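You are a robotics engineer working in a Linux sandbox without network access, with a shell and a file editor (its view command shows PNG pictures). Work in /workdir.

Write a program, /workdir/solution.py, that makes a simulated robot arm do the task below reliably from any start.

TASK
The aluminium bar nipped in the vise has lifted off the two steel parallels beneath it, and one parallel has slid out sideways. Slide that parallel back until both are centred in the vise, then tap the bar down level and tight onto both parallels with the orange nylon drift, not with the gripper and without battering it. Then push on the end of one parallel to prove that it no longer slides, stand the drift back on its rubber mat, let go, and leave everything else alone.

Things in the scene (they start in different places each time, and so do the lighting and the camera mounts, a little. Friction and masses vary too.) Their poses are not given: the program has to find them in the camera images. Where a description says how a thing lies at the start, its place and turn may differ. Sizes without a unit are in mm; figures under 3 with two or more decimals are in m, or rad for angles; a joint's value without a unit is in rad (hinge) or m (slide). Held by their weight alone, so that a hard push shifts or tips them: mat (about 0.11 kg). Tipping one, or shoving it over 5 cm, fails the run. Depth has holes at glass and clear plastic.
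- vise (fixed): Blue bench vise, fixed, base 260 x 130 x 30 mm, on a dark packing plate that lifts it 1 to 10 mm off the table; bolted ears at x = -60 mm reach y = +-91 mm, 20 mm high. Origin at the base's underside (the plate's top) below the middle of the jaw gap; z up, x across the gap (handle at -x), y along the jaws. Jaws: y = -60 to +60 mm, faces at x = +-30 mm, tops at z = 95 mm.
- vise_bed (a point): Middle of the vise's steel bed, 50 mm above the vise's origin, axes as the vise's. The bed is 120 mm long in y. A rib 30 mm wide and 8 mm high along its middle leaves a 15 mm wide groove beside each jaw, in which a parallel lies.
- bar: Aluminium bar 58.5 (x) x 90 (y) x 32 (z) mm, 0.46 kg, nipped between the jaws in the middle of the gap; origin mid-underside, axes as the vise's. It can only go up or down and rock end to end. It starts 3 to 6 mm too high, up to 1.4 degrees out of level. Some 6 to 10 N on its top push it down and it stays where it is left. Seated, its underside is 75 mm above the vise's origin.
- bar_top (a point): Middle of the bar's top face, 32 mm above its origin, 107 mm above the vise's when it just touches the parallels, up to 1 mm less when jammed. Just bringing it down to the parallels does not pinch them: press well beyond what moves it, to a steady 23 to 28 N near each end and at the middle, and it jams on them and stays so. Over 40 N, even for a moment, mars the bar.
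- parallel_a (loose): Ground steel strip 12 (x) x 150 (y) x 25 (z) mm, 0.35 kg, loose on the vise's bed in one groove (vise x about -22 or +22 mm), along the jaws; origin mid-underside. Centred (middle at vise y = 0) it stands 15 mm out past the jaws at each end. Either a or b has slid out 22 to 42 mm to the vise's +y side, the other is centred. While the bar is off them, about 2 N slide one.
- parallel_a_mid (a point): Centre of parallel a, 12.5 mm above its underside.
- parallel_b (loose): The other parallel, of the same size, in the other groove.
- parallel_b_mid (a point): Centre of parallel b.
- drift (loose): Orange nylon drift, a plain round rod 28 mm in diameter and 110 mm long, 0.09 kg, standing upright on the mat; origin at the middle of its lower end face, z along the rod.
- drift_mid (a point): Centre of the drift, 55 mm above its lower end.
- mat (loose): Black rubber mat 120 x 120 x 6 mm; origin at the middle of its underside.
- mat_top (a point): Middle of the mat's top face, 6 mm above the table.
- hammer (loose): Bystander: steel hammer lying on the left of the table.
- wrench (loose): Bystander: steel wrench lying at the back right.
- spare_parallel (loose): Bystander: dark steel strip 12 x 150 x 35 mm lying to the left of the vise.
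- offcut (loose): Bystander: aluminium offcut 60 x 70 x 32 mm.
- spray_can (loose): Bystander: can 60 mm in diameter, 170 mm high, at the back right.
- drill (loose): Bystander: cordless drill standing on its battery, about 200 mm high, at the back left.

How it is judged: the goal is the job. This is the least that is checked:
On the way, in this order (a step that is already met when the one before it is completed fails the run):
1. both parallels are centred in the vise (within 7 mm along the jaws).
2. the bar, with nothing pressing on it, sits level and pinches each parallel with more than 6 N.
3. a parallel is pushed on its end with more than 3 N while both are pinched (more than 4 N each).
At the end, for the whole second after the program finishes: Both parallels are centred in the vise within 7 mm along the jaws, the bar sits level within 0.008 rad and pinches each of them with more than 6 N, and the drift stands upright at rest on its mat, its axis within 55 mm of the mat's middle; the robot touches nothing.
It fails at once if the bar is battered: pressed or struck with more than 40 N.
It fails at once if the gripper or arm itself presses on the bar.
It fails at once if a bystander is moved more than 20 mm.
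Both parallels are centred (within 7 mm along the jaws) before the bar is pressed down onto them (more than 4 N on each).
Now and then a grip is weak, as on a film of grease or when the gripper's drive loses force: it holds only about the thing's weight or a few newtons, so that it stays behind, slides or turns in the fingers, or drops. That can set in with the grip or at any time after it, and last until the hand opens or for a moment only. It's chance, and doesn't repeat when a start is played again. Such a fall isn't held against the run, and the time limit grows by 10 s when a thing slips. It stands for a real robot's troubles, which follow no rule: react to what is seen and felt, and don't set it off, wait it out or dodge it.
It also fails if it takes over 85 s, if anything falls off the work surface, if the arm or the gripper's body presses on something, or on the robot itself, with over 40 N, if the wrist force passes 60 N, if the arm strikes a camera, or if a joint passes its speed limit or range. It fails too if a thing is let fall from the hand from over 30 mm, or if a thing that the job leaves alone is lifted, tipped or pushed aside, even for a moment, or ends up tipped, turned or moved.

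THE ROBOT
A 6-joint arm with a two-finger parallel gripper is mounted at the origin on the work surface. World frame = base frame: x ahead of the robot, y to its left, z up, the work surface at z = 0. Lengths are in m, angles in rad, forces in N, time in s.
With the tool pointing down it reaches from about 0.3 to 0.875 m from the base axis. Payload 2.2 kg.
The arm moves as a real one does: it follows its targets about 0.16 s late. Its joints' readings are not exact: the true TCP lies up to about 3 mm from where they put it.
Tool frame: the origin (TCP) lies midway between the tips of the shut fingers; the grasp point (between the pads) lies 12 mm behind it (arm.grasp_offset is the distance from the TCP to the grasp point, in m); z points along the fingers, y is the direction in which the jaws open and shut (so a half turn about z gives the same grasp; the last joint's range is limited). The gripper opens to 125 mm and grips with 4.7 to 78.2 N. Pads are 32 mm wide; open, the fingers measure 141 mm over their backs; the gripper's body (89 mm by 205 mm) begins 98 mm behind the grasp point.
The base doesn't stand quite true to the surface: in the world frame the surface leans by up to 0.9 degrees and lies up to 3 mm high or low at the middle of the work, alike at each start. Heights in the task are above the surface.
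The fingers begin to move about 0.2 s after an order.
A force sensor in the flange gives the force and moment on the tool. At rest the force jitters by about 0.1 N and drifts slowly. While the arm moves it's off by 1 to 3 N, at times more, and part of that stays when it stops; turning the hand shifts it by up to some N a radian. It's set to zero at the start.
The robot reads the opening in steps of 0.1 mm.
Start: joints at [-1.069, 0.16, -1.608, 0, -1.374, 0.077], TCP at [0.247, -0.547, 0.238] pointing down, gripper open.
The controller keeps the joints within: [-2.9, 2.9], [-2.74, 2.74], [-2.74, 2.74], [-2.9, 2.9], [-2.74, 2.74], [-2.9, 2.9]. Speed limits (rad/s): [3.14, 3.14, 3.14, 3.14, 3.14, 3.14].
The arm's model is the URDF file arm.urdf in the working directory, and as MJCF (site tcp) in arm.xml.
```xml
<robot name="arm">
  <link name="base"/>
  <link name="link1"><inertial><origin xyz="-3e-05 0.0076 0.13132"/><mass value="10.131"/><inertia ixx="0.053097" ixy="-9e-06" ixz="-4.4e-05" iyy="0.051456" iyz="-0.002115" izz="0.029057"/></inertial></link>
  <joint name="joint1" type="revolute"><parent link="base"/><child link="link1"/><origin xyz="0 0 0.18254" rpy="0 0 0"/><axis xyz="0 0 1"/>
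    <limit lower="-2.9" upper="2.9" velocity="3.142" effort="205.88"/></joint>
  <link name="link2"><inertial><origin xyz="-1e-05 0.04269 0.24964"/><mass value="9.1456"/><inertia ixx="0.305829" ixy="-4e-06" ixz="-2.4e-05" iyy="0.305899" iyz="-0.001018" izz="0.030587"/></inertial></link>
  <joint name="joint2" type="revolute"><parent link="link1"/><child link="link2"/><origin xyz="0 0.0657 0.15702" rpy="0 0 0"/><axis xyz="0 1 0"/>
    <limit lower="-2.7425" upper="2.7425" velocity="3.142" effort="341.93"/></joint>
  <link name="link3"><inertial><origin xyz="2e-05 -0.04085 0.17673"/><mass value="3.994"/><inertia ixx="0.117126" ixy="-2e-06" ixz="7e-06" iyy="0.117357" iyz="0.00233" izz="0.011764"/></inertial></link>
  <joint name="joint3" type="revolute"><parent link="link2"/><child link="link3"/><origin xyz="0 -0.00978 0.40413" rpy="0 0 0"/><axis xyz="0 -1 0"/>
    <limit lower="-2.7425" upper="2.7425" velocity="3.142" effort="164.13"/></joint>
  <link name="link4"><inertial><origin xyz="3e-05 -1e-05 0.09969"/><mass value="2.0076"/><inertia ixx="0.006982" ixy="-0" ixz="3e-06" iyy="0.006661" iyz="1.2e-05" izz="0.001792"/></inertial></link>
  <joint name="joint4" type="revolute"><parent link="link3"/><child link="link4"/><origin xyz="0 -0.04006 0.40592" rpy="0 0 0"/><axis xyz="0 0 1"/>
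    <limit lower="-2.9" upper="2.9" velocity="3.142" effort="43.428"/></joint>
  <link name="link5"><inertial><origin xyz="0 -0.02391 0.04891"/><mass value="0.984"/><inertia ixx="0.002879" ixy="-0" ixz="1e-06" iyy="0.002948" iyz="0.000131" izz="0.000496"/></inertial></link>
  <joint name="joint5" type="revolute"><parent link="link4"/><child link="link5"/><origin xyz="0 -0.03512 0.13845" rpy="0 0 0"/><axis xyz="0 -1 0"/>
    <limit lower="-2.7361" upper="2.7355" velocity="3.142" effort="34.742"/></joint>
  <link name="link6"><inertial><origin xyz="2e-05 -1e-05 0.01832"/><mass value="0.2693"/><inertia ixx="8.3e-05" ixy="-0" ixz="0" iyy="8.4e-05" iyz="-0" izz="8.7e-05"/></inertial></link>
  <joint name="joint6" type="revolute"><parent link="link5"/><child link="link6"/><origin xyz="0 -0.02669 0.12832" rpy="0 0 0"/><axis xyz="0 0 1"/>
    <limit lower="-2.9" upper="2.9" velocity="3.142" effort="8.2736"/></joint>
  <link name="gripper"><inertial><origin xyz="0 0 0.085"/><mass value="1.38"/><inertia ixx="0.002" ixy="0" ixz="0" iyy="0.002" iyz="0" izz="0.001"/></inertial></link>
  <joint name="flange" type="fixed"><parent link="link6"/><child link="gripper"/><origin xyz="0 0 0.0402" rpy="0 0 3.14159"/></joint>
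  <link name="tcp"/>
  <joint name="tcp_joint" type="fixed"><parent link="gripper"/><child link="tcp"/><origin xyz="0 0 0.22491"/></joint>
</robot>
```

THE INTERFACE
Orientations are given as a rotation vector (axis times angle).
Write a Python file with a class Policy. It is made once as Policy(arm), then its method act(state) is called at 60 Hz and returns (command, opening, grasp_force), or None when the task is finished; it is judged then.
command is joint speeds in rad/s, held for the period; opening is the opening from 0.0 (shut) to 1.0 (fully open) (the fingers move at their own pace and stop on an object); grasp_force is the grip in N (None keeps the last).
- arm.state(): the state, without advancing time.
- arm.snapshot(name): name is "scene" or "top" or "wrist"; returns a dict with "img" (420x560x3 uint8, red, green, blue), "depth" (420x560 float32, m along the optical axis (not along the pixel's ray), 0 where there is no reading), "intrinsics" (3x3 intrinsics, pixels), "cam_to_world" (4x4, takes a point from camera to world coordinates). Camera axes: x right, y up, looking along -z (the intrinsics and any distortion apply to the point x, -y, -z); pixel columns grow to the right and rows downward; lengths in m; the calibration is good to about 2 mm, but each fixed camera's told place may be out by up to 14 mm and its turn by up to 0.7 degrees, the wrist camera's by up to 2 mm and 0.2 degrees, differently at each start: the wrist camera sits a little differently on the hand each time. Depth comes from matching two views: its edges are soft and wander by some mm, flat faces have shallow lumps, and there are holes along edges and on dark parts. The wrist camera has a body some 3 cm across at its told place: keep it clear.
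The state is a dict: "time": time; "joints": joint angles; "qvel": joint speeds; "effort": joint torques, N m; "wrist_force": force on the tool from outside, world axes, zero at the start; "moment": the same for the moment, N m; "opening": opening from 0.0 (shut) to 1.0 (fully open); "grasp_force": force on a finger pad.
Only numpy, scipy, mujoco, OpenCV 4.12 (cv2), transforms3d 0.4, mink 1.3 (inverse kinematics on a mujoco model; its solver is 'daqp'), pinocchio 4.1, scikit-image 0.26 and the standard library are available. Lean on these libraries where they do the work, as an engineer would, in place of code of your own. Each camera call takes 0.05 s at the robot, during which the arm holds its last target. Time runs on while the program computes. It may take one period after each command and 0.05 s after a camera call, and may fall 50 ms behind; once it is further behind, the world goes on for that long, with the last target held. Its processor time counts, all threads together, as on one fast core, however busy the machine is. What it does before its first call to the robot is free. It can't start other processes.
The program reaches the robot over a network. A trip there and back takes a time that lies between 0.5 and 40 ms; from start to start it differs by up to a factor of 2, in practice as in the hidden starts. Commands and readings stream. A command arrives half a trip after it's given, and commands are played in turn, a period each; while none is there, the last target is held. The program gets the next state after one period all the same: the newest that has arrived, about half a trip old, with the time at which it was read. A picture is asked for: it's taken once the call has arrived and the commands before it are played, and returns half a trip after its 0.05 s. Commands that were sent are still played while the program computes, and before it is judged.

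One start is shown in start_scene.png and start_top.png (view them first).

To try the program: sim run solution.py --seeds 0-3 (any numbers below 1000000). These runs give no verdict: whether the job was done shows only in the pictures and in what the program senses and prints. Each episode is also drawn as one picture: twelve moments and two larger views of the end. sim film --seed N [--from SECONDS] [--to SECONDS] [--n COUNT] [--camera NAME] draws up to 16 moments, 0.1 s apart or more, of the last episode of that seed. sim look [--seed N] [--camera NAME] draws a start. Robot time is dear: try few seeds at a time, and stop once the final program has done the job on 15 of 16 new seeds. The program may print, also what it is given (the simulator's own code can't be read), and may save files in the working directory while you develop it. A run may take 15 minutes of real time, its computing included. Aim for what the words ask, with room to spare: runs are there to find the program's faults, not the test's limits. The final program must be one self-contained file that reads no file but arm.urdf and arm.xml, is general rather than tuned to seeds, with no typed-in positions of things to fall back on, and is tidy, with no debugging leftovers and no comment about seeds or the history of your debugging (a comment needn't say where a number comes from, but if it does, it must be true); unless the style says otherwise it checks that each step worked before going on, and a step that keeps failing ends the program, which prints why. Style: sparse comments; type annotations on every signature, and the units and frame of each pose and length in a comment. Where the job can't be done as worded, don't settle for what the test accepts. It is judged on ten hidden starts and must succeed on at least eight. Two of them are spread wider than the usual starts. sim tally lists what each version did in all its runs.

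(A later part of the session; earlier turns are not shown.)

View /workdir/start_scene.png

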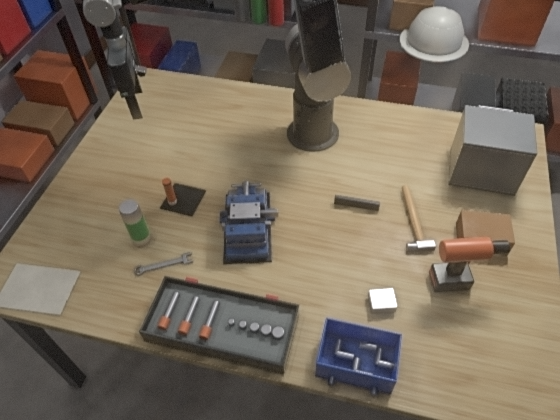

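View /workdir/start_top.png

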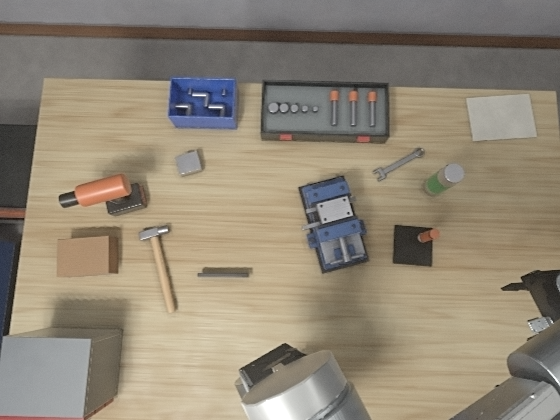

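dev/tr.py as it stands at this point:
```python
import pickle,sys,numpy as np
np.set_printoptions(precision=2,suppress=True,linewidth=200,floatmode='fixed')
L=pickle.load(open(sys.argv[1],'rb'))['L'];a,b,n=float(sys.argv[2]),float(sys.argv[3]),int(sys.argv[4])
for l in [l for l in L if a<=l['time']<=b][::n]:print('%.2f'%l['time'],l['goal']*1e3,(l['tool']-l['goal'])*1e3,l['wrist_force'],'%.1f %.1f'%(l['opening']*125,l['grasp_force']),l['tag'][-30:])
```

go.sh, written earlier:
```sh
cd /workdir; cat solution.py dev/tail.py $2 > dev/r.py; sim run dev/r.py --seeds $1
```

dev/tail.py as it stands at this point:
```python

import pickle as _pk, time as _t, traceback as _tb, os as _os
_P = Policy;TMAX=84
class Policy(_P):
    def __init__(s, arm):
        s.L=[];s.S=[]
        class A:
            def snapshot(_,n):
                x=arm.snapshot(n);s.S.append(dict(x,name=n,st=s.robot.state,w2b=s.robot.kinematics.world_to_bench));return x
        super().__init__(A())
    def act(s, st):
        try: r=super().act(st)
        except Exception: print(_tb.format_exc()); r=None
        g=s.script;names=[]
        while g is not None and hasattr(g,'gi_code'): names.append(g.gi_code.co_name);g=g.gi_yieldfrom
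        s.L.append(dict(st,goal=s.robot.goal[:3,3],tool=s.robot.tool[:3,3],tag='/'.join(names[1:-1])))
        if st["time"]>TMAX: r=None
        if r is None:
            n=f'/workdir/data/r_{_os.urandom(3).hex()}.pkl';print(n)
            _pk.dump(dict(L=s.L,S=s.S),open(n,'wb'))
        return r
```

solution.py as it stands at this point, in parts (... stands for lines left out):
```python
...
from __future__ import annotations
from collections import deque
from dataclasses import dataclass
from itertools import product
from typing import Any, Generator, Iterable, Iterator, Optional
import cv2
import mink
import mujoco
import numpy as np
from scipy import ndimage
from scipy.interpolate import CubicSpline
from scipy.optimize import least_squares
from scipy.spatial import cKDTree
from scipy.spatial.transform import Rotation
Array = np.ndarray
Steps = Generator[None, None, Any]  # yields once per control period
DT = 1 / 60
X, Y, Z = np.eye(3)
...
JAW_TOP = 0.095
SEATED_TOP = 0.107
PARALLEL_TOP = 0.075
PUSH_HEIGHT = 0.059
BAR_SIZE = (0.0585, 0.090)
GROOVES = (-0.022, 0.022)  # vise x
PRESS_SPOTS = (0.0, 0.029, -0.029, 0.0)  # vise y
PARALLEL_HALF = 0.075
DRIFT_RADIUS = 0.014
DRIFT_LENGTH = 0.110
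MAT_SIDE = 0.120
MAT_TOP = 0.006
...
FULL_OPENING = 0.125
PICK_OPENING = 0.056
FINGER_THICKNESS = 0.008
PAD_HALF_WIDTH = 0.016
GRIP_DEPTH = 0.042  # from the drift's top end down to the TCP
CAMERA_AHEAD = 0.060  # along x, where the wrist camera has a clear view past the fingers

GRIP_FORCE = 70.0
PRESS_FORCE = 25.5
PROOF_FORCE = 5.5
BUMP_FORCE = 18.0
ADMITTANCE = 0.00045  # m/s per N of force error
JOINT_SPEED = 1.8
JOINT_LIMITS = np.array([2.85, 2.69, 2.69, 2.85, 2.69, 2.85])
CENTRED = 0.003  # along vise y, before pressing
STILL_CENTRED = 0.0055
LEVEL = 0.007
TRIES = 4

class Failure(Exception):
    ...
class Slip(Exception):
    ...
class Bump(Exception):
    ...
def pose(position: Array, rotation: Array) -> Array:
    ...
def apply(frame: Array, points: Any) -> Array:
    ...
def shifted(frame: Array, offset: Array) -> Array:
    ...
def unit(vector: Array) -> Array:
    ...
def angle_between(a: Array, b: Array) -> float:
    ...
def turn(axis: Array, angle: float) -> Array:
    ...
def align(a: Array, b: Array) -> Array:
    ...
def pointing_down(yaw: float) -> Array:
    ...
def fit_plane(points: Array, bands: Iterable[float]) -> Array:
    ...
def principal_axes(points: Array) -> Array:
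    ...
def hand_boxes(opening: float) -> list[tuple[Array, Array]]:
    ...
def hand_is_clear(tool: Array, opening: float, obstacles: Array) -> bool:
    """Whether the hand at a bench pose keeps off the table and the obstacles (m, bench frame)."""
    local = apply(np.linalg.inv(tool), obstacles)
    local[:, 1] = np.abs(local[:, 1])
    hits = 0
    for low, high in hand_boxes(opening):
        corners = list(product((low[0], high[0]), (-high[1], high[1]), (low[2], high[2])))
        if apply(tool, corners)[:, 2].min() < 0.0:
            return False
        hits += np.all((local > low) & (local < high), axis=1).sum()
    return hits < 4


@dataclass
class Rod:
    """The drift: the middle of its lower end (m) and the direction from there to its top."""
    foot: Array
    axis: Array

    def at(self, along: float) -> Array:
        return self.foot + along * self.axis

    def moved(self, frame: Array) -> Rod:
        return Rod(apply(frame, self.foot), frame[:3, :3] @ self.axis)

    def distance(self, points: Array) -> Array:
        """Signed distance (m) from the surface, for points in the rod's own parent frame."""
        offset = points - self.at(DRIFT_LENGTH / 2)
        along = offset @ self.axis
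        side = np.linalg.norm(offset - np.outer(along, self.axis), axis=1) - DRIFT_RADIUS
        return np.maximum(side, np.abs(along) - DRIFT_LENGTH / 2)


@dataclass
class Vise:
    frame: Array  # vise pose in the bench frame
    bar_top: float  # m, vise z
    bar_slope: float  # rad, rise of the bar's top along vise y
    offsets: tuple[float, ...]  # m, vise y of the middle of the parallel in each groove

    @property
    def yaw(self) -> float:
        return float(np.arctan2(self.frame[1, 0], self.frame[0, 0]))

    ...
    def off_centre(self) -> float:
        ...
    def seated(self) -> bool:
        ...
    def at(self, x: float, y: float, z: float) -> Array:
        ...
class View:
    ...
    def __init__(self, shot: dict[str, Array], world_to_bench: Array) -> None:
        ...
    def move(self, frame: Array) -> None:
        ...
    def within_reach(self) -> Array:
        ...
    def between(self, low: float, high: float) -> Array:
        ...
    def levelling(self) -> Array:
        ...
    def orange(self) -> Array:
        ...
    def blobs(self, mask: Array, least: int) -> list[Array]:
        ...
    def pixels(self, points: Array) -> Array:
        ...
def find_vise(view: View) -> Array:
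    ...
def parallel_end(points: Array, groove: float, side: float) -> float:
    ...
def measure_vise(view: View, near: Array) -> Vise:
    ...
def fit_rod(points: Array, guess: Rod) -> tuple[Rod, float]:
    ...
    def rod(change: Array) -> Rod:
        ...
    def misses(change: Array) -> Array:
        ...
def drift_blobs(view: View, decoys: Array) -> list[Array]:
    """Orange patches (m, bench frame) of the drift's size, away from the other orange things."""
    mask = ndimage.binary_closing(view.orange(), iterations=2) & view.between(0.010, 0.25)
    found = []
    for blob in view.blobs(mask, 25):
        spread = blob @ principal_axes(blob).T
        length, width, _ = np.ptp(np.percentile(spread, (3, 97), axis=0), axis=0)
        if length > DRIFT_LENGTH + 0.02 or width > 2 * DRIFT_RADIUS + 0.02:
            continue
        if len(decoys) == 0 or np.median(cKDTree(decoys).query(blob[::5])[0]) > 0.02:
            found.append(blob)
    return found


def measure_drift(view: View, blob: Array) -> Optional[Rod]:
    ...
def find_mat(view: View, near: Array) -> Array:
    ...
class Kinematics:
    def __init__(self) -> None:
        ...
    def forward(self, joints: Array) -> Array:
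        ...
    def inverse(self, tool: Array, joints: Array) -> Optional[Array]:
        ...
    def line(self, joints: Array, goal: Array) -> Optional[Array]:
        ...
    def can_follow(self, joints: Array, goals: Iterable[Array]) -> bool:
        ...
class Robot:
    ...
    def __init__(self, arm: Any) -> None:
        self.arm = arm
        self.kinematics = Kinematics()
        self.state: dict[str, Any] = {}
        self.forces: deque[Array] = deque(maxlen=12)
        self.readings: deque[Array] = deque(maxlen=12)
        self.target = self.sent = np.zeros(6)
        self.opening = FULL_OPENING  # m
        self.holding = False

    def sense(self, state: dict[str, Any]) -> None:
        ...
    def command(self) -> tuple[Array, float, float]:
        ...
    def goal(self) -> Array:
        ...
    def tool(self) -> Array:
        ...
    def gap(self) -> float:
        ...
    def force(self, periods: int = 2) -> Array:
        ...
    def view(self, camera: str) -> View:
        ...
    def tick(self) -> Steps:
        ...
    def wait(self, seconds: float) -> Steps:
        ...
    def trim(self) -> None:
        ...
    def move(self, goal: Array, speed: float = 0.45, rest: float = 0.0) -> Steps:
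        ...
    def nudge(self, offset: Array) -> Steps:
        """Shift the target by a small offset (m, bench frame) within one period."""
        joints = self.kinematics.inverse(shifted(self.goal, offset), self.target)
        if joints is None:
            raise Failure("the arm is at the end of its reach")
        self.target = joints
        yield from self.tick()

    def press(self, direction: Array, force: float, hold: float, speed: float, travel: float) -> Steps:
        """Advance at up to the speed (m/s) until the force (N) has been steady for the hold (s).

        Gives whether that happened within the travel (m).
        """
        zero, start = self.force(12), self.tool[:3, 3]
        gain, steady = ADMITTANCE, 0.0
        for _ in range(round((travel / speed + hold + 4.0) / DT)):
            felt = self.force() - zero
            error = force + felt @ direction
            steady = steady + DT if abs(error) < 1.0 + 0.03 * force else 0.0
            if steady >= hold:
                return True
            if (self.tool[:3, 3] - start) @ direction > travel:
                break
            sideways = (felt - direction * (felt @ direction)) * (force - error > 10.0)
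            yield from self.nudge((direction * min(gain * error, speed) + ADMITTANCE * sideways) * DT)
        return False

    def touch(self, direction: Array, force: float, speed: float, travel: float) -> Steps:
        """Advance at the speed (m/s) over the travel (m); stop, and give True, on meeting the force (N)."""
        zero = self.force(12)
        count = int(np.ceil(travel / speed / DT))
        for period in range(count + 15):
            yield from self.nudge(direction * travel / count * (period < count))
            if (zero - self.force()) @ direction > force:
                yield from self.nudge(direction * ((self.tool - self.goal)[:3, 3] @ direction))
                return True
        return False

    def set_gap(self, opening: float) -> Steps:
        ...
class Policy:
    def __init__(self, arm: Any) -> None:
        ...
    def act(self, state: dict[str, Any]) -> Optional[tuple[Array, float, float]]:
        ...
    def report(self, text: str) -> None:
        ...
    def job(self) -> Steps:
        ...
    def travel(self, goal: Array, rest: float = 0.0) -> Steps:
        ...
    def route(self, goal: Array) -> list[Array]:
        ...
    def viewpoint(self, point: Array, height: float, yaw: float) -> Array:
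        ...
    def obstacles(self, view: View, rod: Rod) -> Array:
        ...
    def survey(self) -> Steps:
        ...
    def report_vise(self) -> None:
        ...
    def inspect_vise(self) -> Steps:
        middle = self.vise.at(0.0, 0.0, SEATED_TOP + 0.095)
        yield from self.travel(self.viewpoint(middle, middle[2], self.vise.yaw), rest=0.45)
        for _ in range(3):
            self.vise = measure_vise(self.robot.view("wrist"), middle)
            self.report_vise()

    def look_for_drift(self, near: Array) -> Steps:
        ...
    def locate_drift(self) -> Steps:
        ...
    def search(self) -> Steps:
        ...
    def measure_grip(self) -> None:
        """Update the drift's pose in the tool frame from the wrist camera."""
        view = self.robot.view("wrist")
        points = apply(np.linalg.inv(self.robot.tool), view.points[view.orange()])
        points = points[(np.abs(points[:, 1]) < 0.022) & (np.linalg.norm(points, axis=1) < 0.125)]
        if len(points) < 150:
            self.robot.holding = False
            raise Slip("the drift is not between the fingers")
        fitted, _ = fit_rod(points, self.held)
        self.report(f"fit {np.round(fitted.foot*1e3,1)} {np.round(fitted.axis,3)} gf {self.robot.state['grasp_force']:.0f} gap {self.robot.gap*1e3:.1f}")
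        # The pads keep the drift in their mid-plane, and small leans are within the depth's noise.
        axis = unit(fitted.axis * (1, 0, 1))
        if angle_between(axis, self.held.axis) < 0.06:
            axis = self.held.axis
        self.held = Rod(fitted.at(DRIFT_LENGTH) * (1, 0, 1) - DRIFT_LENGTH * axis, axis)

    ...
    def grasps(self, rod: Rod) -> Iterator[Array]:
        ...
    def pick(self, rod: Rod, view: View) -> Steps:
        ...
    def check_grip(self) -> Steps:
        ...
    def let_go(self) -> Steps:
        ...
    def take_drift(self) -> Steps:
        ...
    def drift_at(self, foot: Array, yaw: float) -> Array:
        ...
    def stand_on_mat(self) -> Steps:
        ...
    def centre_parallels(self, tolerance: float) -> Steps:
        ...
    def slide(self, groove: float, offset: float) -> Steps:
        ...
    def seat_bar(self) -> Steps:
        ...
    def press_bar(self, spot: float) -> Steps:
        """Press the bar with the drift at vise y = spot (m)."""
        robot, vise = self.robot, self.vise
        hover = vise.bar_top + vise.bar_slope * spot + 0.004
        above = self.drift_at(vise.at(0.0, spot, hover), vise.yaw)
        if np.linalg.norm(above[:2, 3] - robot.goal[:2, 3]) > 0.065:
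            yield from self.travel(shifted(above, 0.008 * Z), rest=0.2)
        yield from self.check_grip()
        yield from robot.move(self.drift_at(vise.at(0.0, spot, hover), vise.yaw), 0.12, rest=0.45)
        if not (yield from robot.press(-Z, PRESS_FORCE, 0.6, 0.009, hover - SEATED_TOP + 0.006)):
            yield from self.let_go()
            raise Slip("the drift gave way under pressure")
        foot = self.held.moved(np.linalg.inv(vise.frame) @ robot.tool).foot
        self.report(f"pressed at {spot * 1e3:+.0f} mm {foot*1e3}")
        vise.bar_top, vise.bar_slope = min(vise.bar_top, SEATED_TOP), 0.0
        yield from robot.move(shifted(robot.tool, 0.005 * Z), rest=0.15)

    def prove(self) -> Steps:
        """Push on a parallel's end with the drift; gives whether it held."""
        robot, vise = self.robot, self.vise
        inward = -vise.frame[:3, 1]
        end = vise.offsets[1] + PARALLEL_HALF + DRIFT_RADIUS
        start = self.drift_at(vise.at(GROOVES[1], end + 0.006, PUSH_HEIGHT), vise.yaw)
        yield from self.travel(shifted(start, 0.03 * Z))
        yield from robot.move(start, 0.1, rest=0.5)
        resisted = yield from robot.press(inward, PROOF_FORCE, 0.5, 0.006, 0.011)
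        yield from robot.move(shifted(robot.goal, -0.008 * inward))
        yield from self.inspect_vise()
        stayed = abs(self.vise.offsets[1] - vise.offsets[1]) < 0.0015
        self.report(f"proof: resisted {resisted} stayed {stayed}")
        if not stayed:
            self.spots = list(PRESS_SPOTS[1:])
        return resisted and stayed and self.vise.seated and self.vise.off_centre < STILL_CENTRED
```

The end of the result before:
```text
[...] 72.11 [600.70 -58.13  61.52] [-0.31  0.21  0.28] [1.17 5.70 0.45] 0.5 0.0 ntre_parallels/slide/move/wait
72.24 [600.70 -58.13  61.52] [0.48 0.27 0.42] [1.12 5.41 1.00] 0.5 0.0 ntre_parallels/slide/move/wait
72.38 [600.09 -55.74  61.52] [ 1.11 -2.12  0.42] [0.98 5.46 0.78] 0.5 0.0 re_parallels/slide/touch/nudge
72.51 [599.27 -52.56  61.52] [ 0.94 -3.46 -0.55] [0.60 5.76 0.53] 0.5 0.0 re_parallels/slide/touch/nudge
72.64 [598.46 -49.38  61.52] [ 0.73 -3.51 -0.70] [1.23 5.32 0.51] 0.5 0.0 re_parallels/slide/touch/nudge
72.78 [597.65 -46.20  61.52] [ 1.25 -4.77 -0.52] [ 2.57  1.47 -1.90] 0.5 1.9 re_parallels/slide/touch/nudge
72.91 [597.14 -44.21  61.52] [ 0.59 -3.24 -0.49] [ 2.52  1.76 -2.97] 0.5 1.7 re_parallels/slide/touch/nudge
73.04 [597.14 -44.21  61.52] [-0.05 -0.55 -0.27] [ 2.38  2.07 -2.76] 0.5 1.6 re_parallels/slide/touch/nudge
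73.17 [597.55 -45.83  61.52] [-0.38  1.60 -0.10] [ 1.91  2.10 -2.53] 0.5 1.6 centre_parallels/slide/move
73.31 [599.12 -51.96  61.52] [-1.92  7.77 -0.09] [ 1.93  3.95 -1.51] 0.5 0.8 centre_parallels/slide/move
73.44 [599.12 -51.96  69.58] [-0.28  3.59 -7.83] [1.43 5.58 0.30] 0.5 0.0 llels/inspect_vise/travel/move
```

```bash
cd /workdir; cat > dev/e.py <<'E'
import pickle,sys,numpy as np
np.set_printoptions(precision=2,suppress=True,linewidth=200,floatmode='fixed')
for f in sys.argv[1:]:
    L=pickle.load(open(f,'rb'))['L']
    for key in('slide/touch','prove/press'):
        idx=[i for i,l in enumerate(L) if key in l['tag']]
        if not idx: continue
        for seg in np.split(idx,np.flatnonzero(np.diff(idx)>1)+1):
            a,b=seg[0],seg[-1];d=L[b]['goal']-L[a]['goal'];d/=np.linalg.norm(d)
            F=np.array([-l['wrist_force']@d for l in L]);p=np.array([l['tool']@d for l in L])*1e3
            z=F[a-12:a].mean();n=12
            print(f[-10:],key,'F',np.array([F[i:i+n].mean()-z for i in range(a,b+40,n)]))
            if key[0]=='p':print('    p',np.array([p[i:i+n].mean()-p[a] for i in range(a,b+40,n)]))
E
python dev/e.py data/r_d453f6.pkl data/r_1da7be.pkl data/r_d0f8cc.pkl
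```

```text
d453f6.pkl slide/touch F [ 0.05  0.49  0.91  1.15  1.36  1.42  1.30  1.46  0.87 -0.09  0.32  0.98]
d453f6.pkl slide/touch F [ 0.16 -0.02  3.93  3.87  3.72  0.29 -0.84  0.34]
d453f6.pkl prove/press F [-0.05 -0.17 -0.24 -0.24 -0.11 -0.11 -0.23  0.03  0.21  0.10  0.18  0.40  0.28  0.51  1.28  1.99  2.91  3.73  4.42  4.18  4.03  4.12  4.15  3.97  4.00  4.05  4.02  4.16  4.38  4.40  4.42  4.54  3.23
  0.10 -0.41]
    p [-0.01 -0.01  0.16  1.07  1.95  2.57  3.09  3.59  4.10  4.58  5.05  5.54  6.01  6.42  6.58  6.70  6.82  6.93  7.23  7.90  8.20  8.41  8.52  8.65  8.77  8.91  9.05  9.19  9.28  9.39  9.49  9.57  9.36
  5.48  3.24]
d453f6.pkl prove/press F [-0.11  0.04  0.13  0.23  0.11  0.22 -0.01 -0.13 -0.04 -0.05 -0.09 -0.01  0.39  1.21  2.30  3.20  3.68  3.77  3.90  3.73  3.68  3.42  3.47  3.56  3.60  3.56  3.50  3.33  3.41  3.47  3.48  3.51  1.91
 -0.21  0.25]
    p [0.02 0.01 0.18 1.04 1.88 2.48 2.97 3.45 3.95 4.44 4.95 5.45 5.81 5.95 6.08 6.19 6.45 6.95 7.47 7.75 7.86 8.05 8.28 8.49 8.64 8.83 8.99 9.17 9.32 9.53 9.72 9.90 9.73 5.53 3.41]
1da7be.pkl slide/touch F [ 0.26  0.06  0.69  0.97  0.91  0.46  0.92  0.74  0.89  0.47  0.90 -0.18 -0.52 -0.27]
1da7be.pkl prove/press F [ 0.28  0.19  0.02  0.34  0.39  0.48  0.41  0.28  0.29  0.44  0.41  0.58  0.71  1.15  1.79  2.43  3.25  4.13  4.69  4.95  5.01  5.20  2.39  0.51 -0.47]
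    p [0.08 0.43 0.96 1.49 1.94 2.35 2.81 3.28 3.76 4.24 4.67 5.14 5.61 5.90 5.99 6.09 6.18 6.28 6.56 7.11 7.31 7.34 7.05 3.62 1.50]
1da7be.pkl prove/press F [-0.02 -0.08  0.18  0.38  0.41  0.47  0.29  0.52  0.68  0.66  0.54  0.46  0.34  0.63  0.62  1.07  2.00  2.92  3.62  4.41  4.71  4.65  4.04 -0.01 -0.95 -0.28]
    p [0.09 0.45 0.99 1.53 1.97 2.36 2.82 3.30 3.76 4.22 4.63 5.06 5.52 6.01 6.42 6.56 6.66 6.75 6.85 7.00 7.58 7.94 8.04 5.48 2.96 1.12]
d0f8cc.pkl slide/touch F [0.17 0.59 1.68 0.98 0.87 1.02 1.08 1.10 1.05 0.52 0.27 1.06]
d0f8cc.pkl prove/press F [-0.34 -0.25 -0.12 -0.35 -0.30 -0.02  0.22  0.33  0.04  0.35  0.42  0.26  0.42  0.72  1.31  2.41  3.29  4.02  4.94  4.95  4.79  2.03  0.51 -1.05]
    p [-0.00 -0.00  0.09  1.05  1.93  2.55  3.06  3.53  3.99  4.47  4.94  5.39  5.85  6.25  6.38  6.47  6.55  6.64  6.73  7.25  7.64  6.97  2.65  1.22]
```

```bash
cd /workdir; python - <<'E'
s=open('solution.py').read()
def rep(a,b):
    global s
    assert s.count(a)==1,(a,s.count(a)); s=s.replace(a,b)
def between(a,b,new):
    global s
    i=s.index(a);j=s.index(b,i);s=s[:i]+new+s[j:]
rep("PRESS_FORCE = 25.5\nPROOF_FORCE = 5.5","PRESS_FORCE = (25.0, 27.0)\nPROOF_FORCE = (3.45, 4.35)  # far above what slides a loose parallel, below what shifts a pinched one")
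rep("self.forces: deque[Array] = deque(maxlen=12)","self.forces: deque[Array] = deque(maxlen=24)")
between("    def press(self","    def touch(",'''    def press(self, direction: Array, band: tuple[float, float], hold: float, travel: float) -> Steps:
        """Advance until the force has stayed in the band (N) for the hold (s).

        Gives whether that happened within the travel (m).
        """
        zero, start = self.force(20), self.tool[:3, 3]
        steady = 0.0
        for _ in range(round(8.0 / DT)):
            steady = steady + DT if band[0] < (zero - self.force(8)) @ direction < band[1] else 0.0
            if steady >= hold:
                return True
            if (self.tool[:3, 3] - start) @ direction > travel:
                break
            felt = self.force() - zero
            load = -felt @ direction
            forward = min(ADMITTANCE * (np.mean(band) - load), PRESS_SPEED)
            sideways = ADMITTANCE * (felt + load * direction) * (load > 10.0)
            yield from self.nudge((forward * direction + sideways) * DT)
        return False

''')
rep("JOINT_SPEED = 1.8","PRESS_SPEED = 0.009  # m/s\nJOINT_SPEED = 1.8  # rad/s")
rep("PRESS_FORCE, 0.6, 0.009, hover","PRESS_FORCE, 0.6, hover")
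between("    def prove(self)","ZZZ" if 0 else "        return resisted",'''    def prove(self) -> Steps:
        """Push on a parallel's end with the drift; gives whether it held."""
        robot, vise = self.robot, self.vise
        which = int(np.argmax(vise.offsets))
        inward = -vise.frame[:3, 1]
        end = vise.offsets[which] + PARALLEL_HALF + DRIFT_RADIUS
        start = self.drift_at(vise.at(GROOVES[which], end + 0.009, PUSH_HEIGHT), vise.yaw)
        yield from self.travel(shifted(start, 0.03 * Z))
        yield from robot.move(start, 0.1)
        # The force reading depends on the way the arm last moved, so zero it after moving inward.
        yield from robot.move(shifted(start, 0.0055 * inward), 0.02, rest=0.7)
        resisted = yield from robot.press(inward, PROOF_FORCE, 0.5, 0.007)
        yield from robot.move(shifted(robot.goal, -0.008 * inward))
        yield from self.inspect_vise()
        stayed = abs(self.vise.offsets[which] - vise.offsets[which]) < 0.0015
        self.report(f"proof: resisted {resisted} stayed {stayed}")
        if not stayed:
            self.spots = list(PRESS_SPOTS[1:])
''')
rep('''        for _ in range(3):
            self.vise = measure_vise(self.robot.view("wrist"), middle)
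            self.report_vise()
''','''        self.vise = Vise.mean([measure_vise(self.robot.view("wrist"), middle) for _ in range(3)])
        self.report_vise()
''')
rep('''    @property
    def yaw(self)''','''    @staticmethod
    def mean(takes: list[Vise]) -> Vise:
        origin = np.mean([take.frame[:3, 3] for take in takes], axis=0)
        top, slope, yaw, *offsets = np.mean([(t.bar_top, t.bar_slope, t.yaw, *t.offsets) for t in takes], axis=0)
        return Vise(pose(origin, turn(Z, yaw)), top, slope, tuple(offsets))

    @property
    def yaw(self)''')
rep('''        self.report(f"fit {np.round(fitted.foot*1e3,1)} {np.round(fitted.axis,3)} gf {self.robot.state['grasp_force']:.0f} gap {self.robot.gap*1e3:.1f}")\n''','')
rep('''        foot = self.held.moved(np.linalg.inv(vise.frame) @ robot.tool).foot
        self.report(f"pressed at {spot * 1e3:+.0f} mm {foot*1e3}")
''','')
open('solution.py','w').write(s)
t=open('dev/tail.py').read()
t=t.replace("        if r is None:\n","""        w=s.robot.holding and st['grasp_force']<55
        if w!=s.w: s.w=w;print('%5.1f   [dev] weak=%s gf %.1f gap %.1f %s'%(st['time'],w,st['grasp_force'],st['opening']*125,s.L[-1]['tag']))
        if r is None:
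""").replace("s.L=[];","s.w=False;s.L=[];").replace("    def act(s","""    def measure_grip(s):
        b=s.held;super().measure_grip()
        if np.linalg.norm(b.foot-s.held.foot)>.003:print('%5.1f   [dev] grip'%s.robot.state['time'],(b.foot*1e3).round(1),(s.held.foot*1e3).round(1),s.held.axis.round(2))
    def act(s""").replace("TMAX=84","TMAX=94")
open('dev/tail.py','w').write(t)
E
sh dev/go.sh 4-9 | tee out.txt; python dev/e.py $(grep -o '/workdir/data/r_.*pkl' out.txt)
```

```text
seed 4: ran (48.25 s, 0.05 s of it while the program computed)
  peaks (forces smoothed over 0.04 s; joint_speed as a share of its limit): {'wrist_N': 25.63, 'joint_speed': 0.43}
  printed:
      2.8 s: parallels +29.7 and +1.9 mm off centre, bar +4.4 mm high, slope -0.0029
      8.6 s: parallels +1.5 and +1.4 mm off centre, bar +4.4 mm high, slope -0.0054
     32.1 s: parallels +2.0 and +1.6 mm off centre, bar -0.4 mm high, slope -0.0012
     41.0 s: parallels +0.6 and +1.4 mm off centre, bar -0.4 mm high, slope -0.0005
     41.0 s: proof: resisted True stayed True
     46.8 s: done: the bar is tight on both parallels and the drift is on its mat
    /workdir/data/r_5d3320.pkl
seed 5: ran (1.35 s)
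  peaks (forces smoothed over 0.04 s; joint_speed as a share of its limit): {'wrist_N': 0.14, 'joint_speed': 0.0}
  printed:
    Stopped: no standing drift in sight.
    /workdir/data/r_bf0cc6.pkl
seed 6: ran (1.35 s)
  peaks (forces smoothed over 0.04 s; joint_speed as a share of its limit): {'wrist_N': 0.14, 'joint_speed': 0.0}
  printed:
    Stopped: no standing drift in sight.
    /workdir/data/r_8ed260.pkl
seed 7: ran (59.79 s, 0.07 s of it while the program computed)
  peaks (forces smoothed over 0.04 s; joint_speed as a share of its limit): {'wrist_N': 25.06, 'joint_speed': 0.48}
  printed:
      2.9 s: parallels +38.5 and +2.0 mm off centre, bar +3.8 mm high, slope -0.0104
      9.0 s: parallels +1.5 and +1.1 mm off centre, bar +3.8 mm high, slope -0.0119
     15.7   [dev] weak=True gf 39.3 gap 27.2 seat_bar/press_bar/travel/move
     19.5   [dev] weak=False gf 70.6 gap 27.1 seat_bar/press_bar/press/nudge
     20.9 s: the drift gave way under pressure
     43.3 s: parallels +2.3 and +1.0 mm off centre, bar -0.4 mm high, slope +0.0010
     52.0 s: parallels +1.9 and +1.6 mm off centre, bar -0.5 mm high, slope +0.0014
     52.0 s: proof: resisted True stayed True
     58.4 s: done: the bar is tight on both parallels and the drift is on its mat
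    /workdir/data/r_0f365a.pkl
seed 8: ran (1.35 s)
  peaks (forces smoothed over 0.04 s; joint_speed as a share of its limit): {'wrist_N': 0.14, 'joint_speed': 0.0}
  printed:
    Stopped: no standing drift in sight.
    /workdir/data/r_1d323d.pkl
seed 9: ran (1.35 s)
  peaks (forces smoothed over 0.04 s; joint_speed as a share of its limit): {'wrist_N': 0.14, 'joint_speed': 0.0}
  printed:
    Stopped: no standing drift in sight.
    /workdir/data/r_0aa6da.pkl
seed 4 drawn, picture: /workdir/pics/film_17_4.png
seed 7 drawn, picture: /workdir/pics/film_17_7.png
6 run
5d3320.pkl slide/touch F [ 0.51  0.10  0.78  1.03  0.52  0.97  0.59  0.86  0.54  0.30 -0.09 -0.36  0.08]
5d3320.pkl prove/press F [ 0.07 -0.12 -0.02  0.05 -0.03  0.36  0.31  0.20  0.21  0.25  0.20  0.28  0.47  1.01  1.55  2.12  2.67  3.06  3.54  3.68  3.97  3.45 -0.07  0.66  0.02]
    p [ 0.01  0.21  0.66  1.02  1.31  1.67  2.02  2.35  2.70  3.04  3.31  3.60  3.88  3.98  4.05  4.12  4.19  4.24  4.37  4.70  4.87  5.07  2.81  0.35 -2.24]
0f365a.pkl slide/touch F [0.12 0.23 1.18 1.00 1.06 1.40 1.25 1.30 1.09 1.13 1.10 0.57 0.58 0.76]
0f365a.pkl prove/press F [-0.06 -0.07 -0.18 -0.14 -0.08 -0.16 -0.02 -0.01 -0.01  0.20  0.21  0.20  0.53  0.88  1.57  2.27  3.00  3.64  4.07  4.07  3.76  0.23 -0.47 -1.32]
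    p [ 0.00  0.22  0.66  1.04  1.36  1.68  2.05  2.42  2.78  3.15  3.49  3.83  4.01  4.12  4.21  4.28  4.37  4.45  4.52  4.71  4.86  2.77  0.41 -2.06]
```

```bash
cd /workdir; cat > dev/f.py <<'E'
import sys,pickle,glob;sys.path.insert(0,'.')
from solution import *
np.set_printoptions(precision=3,suppress=True,linewidth=200);ims=[]
for f in sys.argv[1:]:
    S=pickle.load(open(f,'rb'))['S'];top=View(S[0],np.eye(4));top.move(top.levelling())
    m=ndimage.binary_closing(top.orange(), iterations=2) & top.between(0.010, 0.25)
    for b in top.blobs(m,10):
        if b[:,2].max()>.08:print(f[-10:],len(b),np.median(b,0),b[:,2].max(),np.ptp(np.percentile(b@principal_axes(b).T,(3,97),axis=0),axis=0))
    h=cv2.applyColorMap(np.clip(top.points[...,2]/.14*255,0,255).astype('u1'),cv2.COLORMAP_TURBO)
    ims.append(np.vstack([x[120:290,340:520] for x in(top.image[...,::-1],h,np.dstack([m*255]*3).astype('u1'))]))
cv2.imwrite('m.png',cv2.resize(np.hstack(ims),None,fx=2.2,fy=2.2,interpolation=0))
E
python dev/f.py data/r_{bf0cc6,8ed260,1d323d,0aa6da}.pkl; python dev/tr.py data/r_0f365a.pkl 15.2 21.5 8
```

View /workdir/m.png

```text
bf0cc6.pkl 140 [ 0.626 -0.27   0.09 ] 0.12151143845284859 [0.099 0.056 0.022]
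bf0cc6.pkl 1239 [0.545 0.574 0.191] 0.20198512510371375 [0.139 0.063 0.055]
8ed260.pkl 204 [ 0.578 -0.411  0.073] 0.1177095463204534 [0.108 0.054 0.03 ]
8ed260.pkl 1250 [0.518 0.574 0.189] 0.20180633676661203 [0.136 0.115 0.055]
1d323d.pkl 1246 [0.534 0.538 0.188] 0.19986426533917948 [0.129 0.063 0.055]
1d323d.pkl 186 [ 0.475 -0.317  0.073] 0.11891629274299656 [0.111 0.054 0.033]
0aa6da.pkl 1117 [0.563 0.533 0.189] 0.20095937942490513 [0.132 0.061 0.05 ]
0aa6da.pkl 186 [ 0.571 -0.355  0.08 ] 0.11882642325725018 [0.105 0.057 0.031]
15.21 [ 468.32 -342.84  212.20] [ -2.81 -19.28  -0.23] [-0.04 -0.90 -1.52] 27.1 69.7 seat_bar/press_bar/travel/move
15.34 [ 473.08 -313.32  212.20] [ -5.78 -32.54  -0.40] [-0.76 -1.51 -0.03] 27.1 69.7 seat_bar/press_bar/travel/move
15.47 [ 479.71 -272.12  212.20] [ -7.79 -46.33   0.04] [-0.76  0.77 -2.03] 27.1 69.7 seat_bar/press_bar/travel/move
15.61 [ 487.89 -221.37  212.20] [ -9.48 -58.43   0.40] [-1.99 -0.84 -3.30] 27.1 69.7 seat_bar/press_bar/travel/move
15.74 [ 497.06 -164.41  212.20] [-10.53 -66.80   0.78] [ 1.43 -0.97 -2.83] 27.5 22.6 seat_bar/press_bar/travel/move
15.88 [ 506.58 -105.30  212.20] [-10.91 -70.42   1.09] [-0.62  1.21  0.04] 27.7 12.3 seat_bar/press_bar/travel/move
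16.01 [515.75 -48.34 212.20] [-10.63 -68.87   1.27] [-5.90  1.75  0.27] 27.7 12.3 seat_bar/press_bar/travel/move
16.14 [523.93   2.41 212.20] [ -9.99 -62.32   1.26] [-1.13  1.67  0.39] 27.7 12.3 seat_bar/press_bar/travel/move
16.27 [530.56  43.61 212.20] [-10.08 -51.50   0.33] [-1.02  2.58 -2.25] 27.7 12.3 seat_bar/press_bar/travel/move
16.41 [535.31  73.13 212.20] [ -8.24 -37.74   0.32] [-0.82  0.94 -1.23] 27.7 12.3 seat_bar/press_bar/travel/move
16.54 [538.11  90.51 212.20] [ -6.27 -22.96   0.06] [ 0.46  3.29 -0.97] 27.7 12.3 seat_bar/press_bar/travel/move
16.68 [539.23  97.47 212.20] [-4.08 -9.85 -0.09] [-0.37  2.78 -0.39] 27.7 12.3 seat_bar/press_bar/travel/move
16.81 [539.38  98.35 212.15] [-1.64 -2.19 -0.08] [-0.95  1.47 -0.70] 27.7 12.3 seat_bar/press_bar/travel/move
16.94 [539.38  98.35 201.23] [-0.37 -0.70 10.65] [-2.88  0.54 -0.44] 27.7 12.3 seat_bar/press_bar/travel/move
17.07 [539.38  98.35 198.93] [ 2.13 -0.04  7.08] [-0.26  1.81 -0.56] 27.7 12.3 seat_bar/press_bar/travel/wait
17.21 [539.38  98.35 198.93] [-0.63 -0.72  0.04] [-1.65  0.93 -1.00] 27.7 12.3 seat_bar/press_bar/travel/wait
17.40 [539.29  98.37 193.18] [0.36 0.02 5.78] [-2.61  0.88 -0.69] 27.7 12.3 seat_bar/press_bar/move
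17.53 [539.27  98.37 191.66] [1.04 0.41 3.92] [-1.89  1.94 -1.24] 27.7 12.3 seat_bar/press_bar/move/wait
17.67 [539.27  98.37 191.66] [-0.61  0.01 -0.22] [-1.84  1.30 -0.99] 27.7 12.3 seat_bar/press_bar/move/wait
17.80 [539.27  98.37 191.66] [0.07 0.19 0.02] [-1.95  1.28 -0.74] 27.7 12.3 seat_bar/press_bar/move/wait
17.93 [539.27  98.37 191.51] [0.07 0.18 0.16] [-1.70  1.52 -0.74] 27.7 12.3 seat_bar/press_bar/press/nudge
18.07 [539.27  98.37 190.31] [0.09 0.19 1.22] [-2.00  1.32 -0.79] 27.7 12.3 seat_bar/press_bar/press/nudge
18.20 [539.27  98.37 189.11] [0.41 0.31 1.79] [-1.83  0.93 -0.57] 27.7 12.3 seat_bar/press_bar/press/nudge
18.33 [539.27  98.37 187.91] [0.09 0.21 1.46] [-2.34  1.13 -0.80] 27.7 12.3 seat_bar/press_bar/press/nudge
18.47 [539.27  98.37 186.71] [0.08 0.24 1.43] [-2.28  1.17 -0.50] 27.7 12.3 seat_bar/press_bar/press/nudge
18.60 [539.27  98.37 185.51] [0.37 0.30 1.79] [-1.94  0.86  0.84] 27.7 12.3 seat_bar/press_bar/press/nudge
18.73 [539.27  98.37 184.31] [0.52 0.33 2.00] [-2.15  1.30  1.64] 27.7 12.3 seat_bar/press_bar/press/nudge
18.87 [539.27  98.37 183.11] [0.30 0.29 1.67] [-1.18  1.54  2.00] 27.7 12.3 seat_bar/press_bar/press/nudge
19.00 [539.27  98.37 181.91] [0.18 0.29 1.54] [-1.87  0.93  0.92] 27.7 12.3 seat_bar/press_bar/press/nudge
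19.13 [539.27  98.37 180.71] [0.11 0.27 1.48] [-0.89  0.91  0.89] 27.7 12.3 seat_bar/press_bar/press/nudge
19.27 [539.27  98.37 179.51] [0.06 0.33 1.45] [-1.78  1.24  1.71] 27.7 12.3 seat_bar/press_bar/press/nudge
19.40 [539.27  98.37 178.31] [0.03 0.35 1.43] [-1.82  1.00  1.22] 27.7 12.3 seat_bar/press_bar/press/nudge
19.53 [539.27  98.37 177.11] [0.00 0.32 1.44] [-2.10  1.98  4.40] 27.1 70.6 seat_bar/press_bar/press/nudge
19.67 [539.27  98.37 175.94] [0.10 0.29 2.44] [-3.43  1.41  6.33] 27.0 70.0 seat_bar/press_bar/press/nudge
19.80 [539.27  98.37 175.52] [0.09 0.29 1.74] [-3.38  1.12  6.34] 27.0 70.0 /press_bar/let_go/set_gap/wait
19.93 [539.27  98.37 175.52] [0.06 0.29 0.95] [-2.98  1.18  5.85] 27.0 70.0 /press_bar/let_go/set_gap/wait
20.07 [539.27  98.37 175.52] [-0.59  0.32 -0.86] [-2.06  0.95 -0.14] 50.1 0.0 /press_bar/let_go/set_gap/wait
20.20 [539.27  98.37 175.52] [-0.42  0.35 -0.78] [-1.82  1.51  0.49] 55.6 0.0 /press_bar/let_go/set_gap/wait
20.33 [539.27  98.37 175.54] [-0.41  0.39 -0.79] [-1.65  1.47  0.39] 56.0 0.0 seat_bar/press_bar/let_go/move
20.47 [539.26  98.37 184.50] [-0.48  0.38 -9.82] [-1.72  1.31  0.24] 56.0 0.0 seat_bar/press_bar/let_go/move
20.60 [539.24  98.36 213.02] [ -2.72  -0.25 -33.16] [-1.73  0.43 -2.57] 56.0 0.0 seat_bar/press_bar/let_go/move
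20.73 [539.22  98.34 241.55] [ -0.48   0.08 -35.31] [-2.79  1.06 -1.37] 56.0 0.0 seat_bar/press_bar/let_go/move
20.87 [539.22  98.34 250.51] [  1.63   0.33 -14.68] [-1.96  1.26  1.40] 56.0 0.0 seat_bar/press_bar/let_go/move
21.00 [534.00  97.44 252.95] [ 6.92  1.12 -3.86] [-1.57  1.92  1.06] 56.0 0.0 ift/look_for_drift/travel/move
21.13 [509.17  93.17 264.53] [ 25.75   4.26 -13.34] [ 0.97  2.33 -0.92] 59.2 0.0 ift/look_for_drift/travel/move
21.27 [484.33  88.89 276.11] [ 30.08   5.14 -14.73] [-0.92  1.28 -2.38] 90.4 0.0 ift/look_for_drift/travel/move
21.40 [479.12  88.00 278.54] [12.05  2.45 -3.52] [-3.28  1.67  0.49] 120.8 0.0 ift/look_for_drift/travel/wait
```

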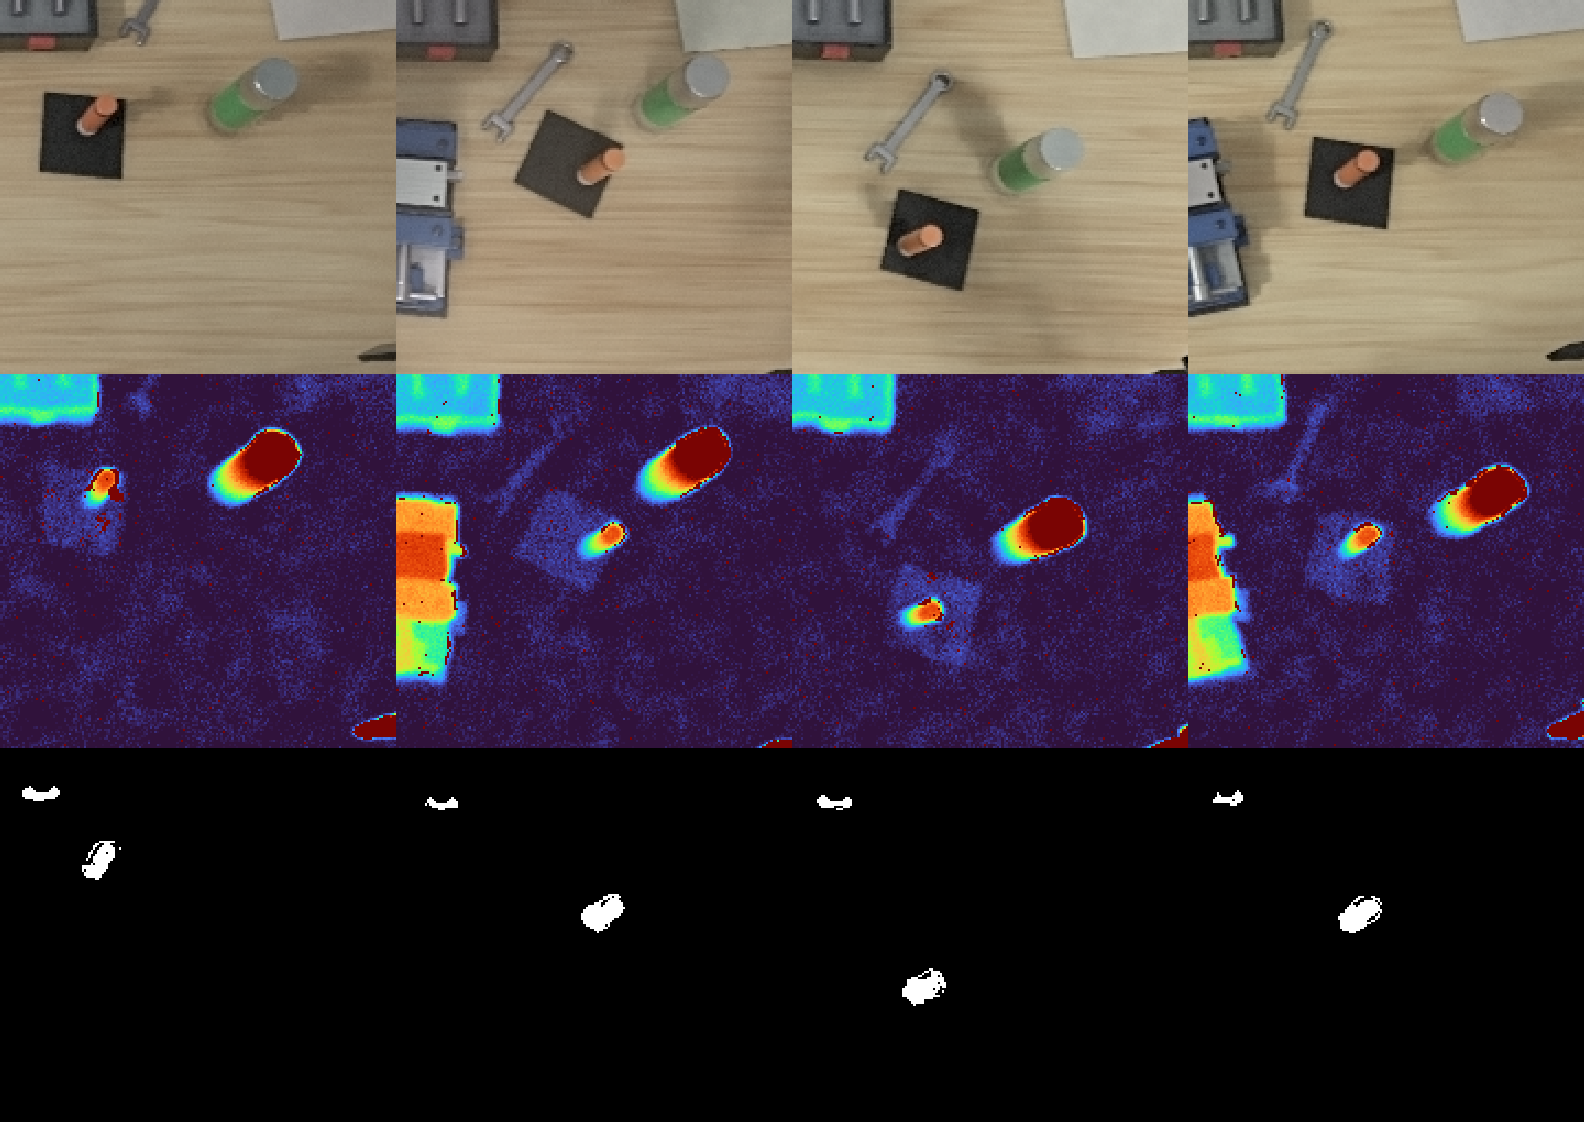

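```bash
cd /workdir; sed -i 's/if length > DRIFT_LENGTH + 0.02 or width > 2 \* DRIFT_RADIUS + 0.02:/if length > DRIFT_LENGTH + 0.03 or width > 2 * DRIFT_RADIUS + 0.05:/' solution.py
for b in "23.0,24.4" "26.6,28.0"; do cat > dev/x.py <<E
PRESS_FORCE=($b)
_t0=Robot.touch
def touch(s,d,f,v,t):
    return (yield from _t0(s,d,f,.008 if f==15 else v,t))
Robot.touch=touch
_p0=Robot.press
def press(s,d,b,h,t):
    if b[0]>10: return (yield from _p0(s,d,b,h,t))
    for i in range(330): yield from s.nudge(d*.0015/60)
    yield from s.move(shifted(s.goal,-.005*d),.005,.5)
    raise Failure('test over')
Robot.press=press
E
sh dev/go.sh 4 dev/x.py | tee out.txt;  python dev/e.py $(grep -o '/workdir/data/r_.*pkl' out.txt); done
python - <<'E'
import pickle,numpy as np,re
np.set_printoptions(precision=2,suppress=True,linewidth=220,floatmode='fixed')
L=pickle.load(open(re.search(r'/workdir/data/r_\w+.pkl',open('out.txt').read())[0],'rb'))['L']
idx=[i for i,l in enumerate(L) if 'press_bar/press' in l['tag']]
for seg in np.split(idx,np.flatnonzero(np.diff(idx)>1)+1):
    z=np.mean([L[i]['wrist_force'][2] for i in range(seg[0]-20,seg[0])])
    print('F',np.array([L[i]['wrist_force'][2]-z for i in seg[::7]]));print('z',np.array([L[i]['tool'][2]*1e3-170 for i in seg[::7]]))
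E
```

```text
seed 4: ran (48.99 s)
  peaks (forces smoothed over 0.04 s; joint_speed as a share of its limit): {'wrist_N': 23.36, 'joint_speed': 0.43}
  printed:
      2.8 s: parallels +29.7 and +1.9 mm off centre, bar +4.4 mm high, slope -0.0029
     11.8 s: parallels +1.0 and +1.5 mm off centre, bar +4.4 mm high, slope -0.0049
     36.9 s: parallels +2.0 and +1.8 mm off centre, bar -0.4 mm high, slope -0.0003
    Stopped: test over.
    /workdir/data/r_26bec9.pkl
seed 4 drawn, picture: /workdir/pics/film_18_4.png
1 run
26bec9.pkl slide/touch F [ 0.33 -0.00  0.45  0.43  0.15  0.43  0.35  0.63  0.72  1.02  0.70  1.06  1.09  1.13  1.63  1.34  1.72  1.33  1.01  0.93  0.93  1.05  0.99  0.91  0.60  0.30  0.36 -0.42 -0.97]
26bec9.pkl prove/press F [ 0.00 -0.02 -0.10 -0.32 -0.17 -0.27 -0.16 -0.36 -0.36 -0.33 -0.45 -0.45 -0.34 -0.24 -0.37  0.16  0.87  1.60  2.44  3.16  3.11  3.42  3.38  3.39  3.51  3.49  3.51  3.23  3.19  3.15  3.17  2.82  0.64
 -0.54 -0.30 -0.54 -1.12 -1.39 -1.37 -1.44   nan   nan   nan]
    p [-0.01  0.14  0.55  0.87  1.10  1.39  1.71  2.02  2.33  2.64  2.96  3.21  3.47  3.74  4.03  4.17  4.25  4.32  4.43  4.64  5.21  5.78  6.21  6.70  7.06  7.37  7.67  7.99  8.22  8.23  8.23  8.21  7.95
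  6.87  5.35  4.17  3.50  3.30  3.25  3.23   nan   nan   nan]
seed 4: ran (55.22 s, 0.07 s of it while the program computed)
  peaks (forces smoothed over 0.04 s; joint_speed as a share of its limit): {'wrist_N': 26.17, 'joint_speed': 0.43}
  printed:
      2.8 s: parallels +29.7 and +1.9 mm off centre, bar +4.4 mm high, slope -0.0029
     11.8 s: parallels +1.0 and +1.5 mm off centre, bar +4.4 mm high, slope -0.0049
     43.0 s: parallels +2.0 and +1.3 mm off centre, bar -0.4 mm high, slope -0.0007
    Stopped: test over.
    /workdir/data/r_3fc4c2.pkl
seed 4 drawn, picture: /workdir/pics/film_19_4.png
1 run
3fc4c2.pkl slide/touch F [ 0.33 -0.00  0.45  0.43  0.15  0.43  0.35  0.63  0.72  1.02  0.70  1.06  1.09  1.13  1.63  1.34  1.72  1.33  1.01  0.93  0.93  1.05  0.99  0.91  0.60  0.30  0.36 -0.42 -0.97]
3fc4c2.pkl prove/press F [-0.04 -0.11 -0.05  0.12  0.33  0.00 -0.27 -0.33 -0.24  0.09  0.17  0.09  0.22  0.28  0.69  1.34  2.08  2.92  3.82  4.21  3.84  3.97  4.06  3.97  4.02  4.10  4.45  4.44  4.28  4.27  4.28  3.97  1.72
 -0.28 -0.21 -0.44 -0.52 -0.53 -0.46 -0.47   nan   nan   nan]
    p [0.00 0.15 0.56 0.88 1.11 1.40 1.71 2.02 2.34 2.65 2.97 3.23 3.50 3.79 3.95 4.02 4.11 4.19 4.30 4.66 5.37 5.85 6.25 6.73 7.08 7.39 7.69 8.01 8.23 8.24 8.25 8.23 7.98 7.06 5.49 4.23 3.53 3.32 3.26
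 3.24  nan  nan  nan]
F [ 0.23 -0.22  0.37  0.33 -0.26  0.47  5.25  8.52  8.67  8.70  8.39  8.73 11.75 14.86 17.29 19.45 21.77 23.78 25.63 26.63 26.56 26.13 26.30 26.09 26.41 26.28 26.46 26.50 26.22 26.40 26.48 26.56 26.70 26.80 26.75 26.47
 26.51 26.52 26.81 26.67 26.85]
z [23.65 23.47 23.49 22.06 20.82 19.79 19.66 19.46 18.47 17.47 16.49 15.50 15.09 14.98 14.94 14.88 14.85 14.81 14.78 14.74 14.74 14.76 14.77 14.76 14.76 14.77 14.76 14.77 14.77 14.78 14.77 14.75 14.76 14.77 14.78 14.76
 14.78 14.75 14.76 14.77 14.78]
F [ 0.12  0.14  0.14  0.66  0.85  0.00  0.69  6.50 11.27 14.77 17.67 20.07 22.23 24.46 26.32 27.00 27.07 26.62 26.57 26.38 26.67 26.19 26.25 26.14 26.65 26.43 26.70 26.50 26.52 26.61 26.72 26.59 26.78 26.73 26.48 26.64
 26.58 26.77 26.88 26.78]
z [19.21 19.23 19.03 18.41 17.43 15.68 14.64 14.59 14.57 14.56 14.52 14.51 14.49 14.49 14.44 14.45 14.45 14.44 14.44 14.48 14.47 14.48 14.44 14.46 14.47 14.47 14.45 14.46 14.48 14.46 14.49 14.48 14.49 14.47 14.47 14.46
 14.49 14.48 14.50 14.47]
F [ 0.03  0.11 -0.34 -0.27 -0.14  0.37  5.30 10.12 13.58 16.36 18.99 21.43 23.12 24.97 26.62 26.74 26.64 26.49 26.29 26.52 26.33 26.44 26.60 26.27 26.21 26.35 26.50 26.44 26.47 26.66 26.54 26.48 26.52 26.56 26.68 26.83
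 26.84 26.87]
z [19.14 19.09 18.62 17.99 17.05 15.59 15.08 15.03 15.00 14.99 14.95 14.94 14.92 14.89 14.87 14.85 14.87 14.88 14.90 14.88 14.86 14.88 14.86 14.86 14.86 14.87 14.87 14.85 14.87 14.86 14.87 14.88 14.86 14.88 14.87 14.88
 14.84 14.89]
F [-0.02  0.09  0.15  0.11  0.79  0.73  4.06  8.91 12.53 15.23 17.49 20.36 22.83 24.63 26.39 26.86 26.62 26.93 26.70 26.59 26.41 26.27 26.56 26.14 26.46 26.58 26.47 26.65 26.98 26.67 26.67 26.64]
z [19.21 19.25 18.94 18.36 17.41 15.67 14.87 14.86 14.82 14.79 14.80 14.79 14.76 14.78 14.73 14.72 14.72 14.72 14.76 14.74 14.74 14.72 14.74 14.76 14.75 14.73 14.74 14.74 14.74 14.75 14.75 14.73]
/workdir/dev/e.py:12: RuntimeWarning: Mean of empty slice.
  print(f[-10:],key,'F',np.array([F[i:i+n].mean()-z for i in range(a,b+40,n)]))
numpy/_core/_methods.py:144: RuntimeWarning: invalid value encountered in scalar divide
  ret = ret.dtype.type(ret / rcount)
/workdir/dev/e.py:13: RuntimeWarning: Mean of empty slice.
  if key[0]=='p':print('    p',np.array([p[i:i+n].mean()-p[a] for i in range(a,b+40,n)]))
/workdir/dev/e.py:12: RuntimeWarning: Mean of empty slice.
  print(f[-10:],key,'F',np.array([F[i:i+n].mean()-z for i in range(a,b+40,n)]))
numpy/_core/_methods.py:144: RuntimeWarning: invalid value encountered in scalar divide
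  ret = ret.dtype.type(ret / rcount)
/workdir/dev/e.py:13: RuntimeWarning: Mean of empty slice.
  if key[0]=='p':print('    p',np.array([p[i:i+n].mean()-p[a] for i in range(a,b+40,n)]))
```

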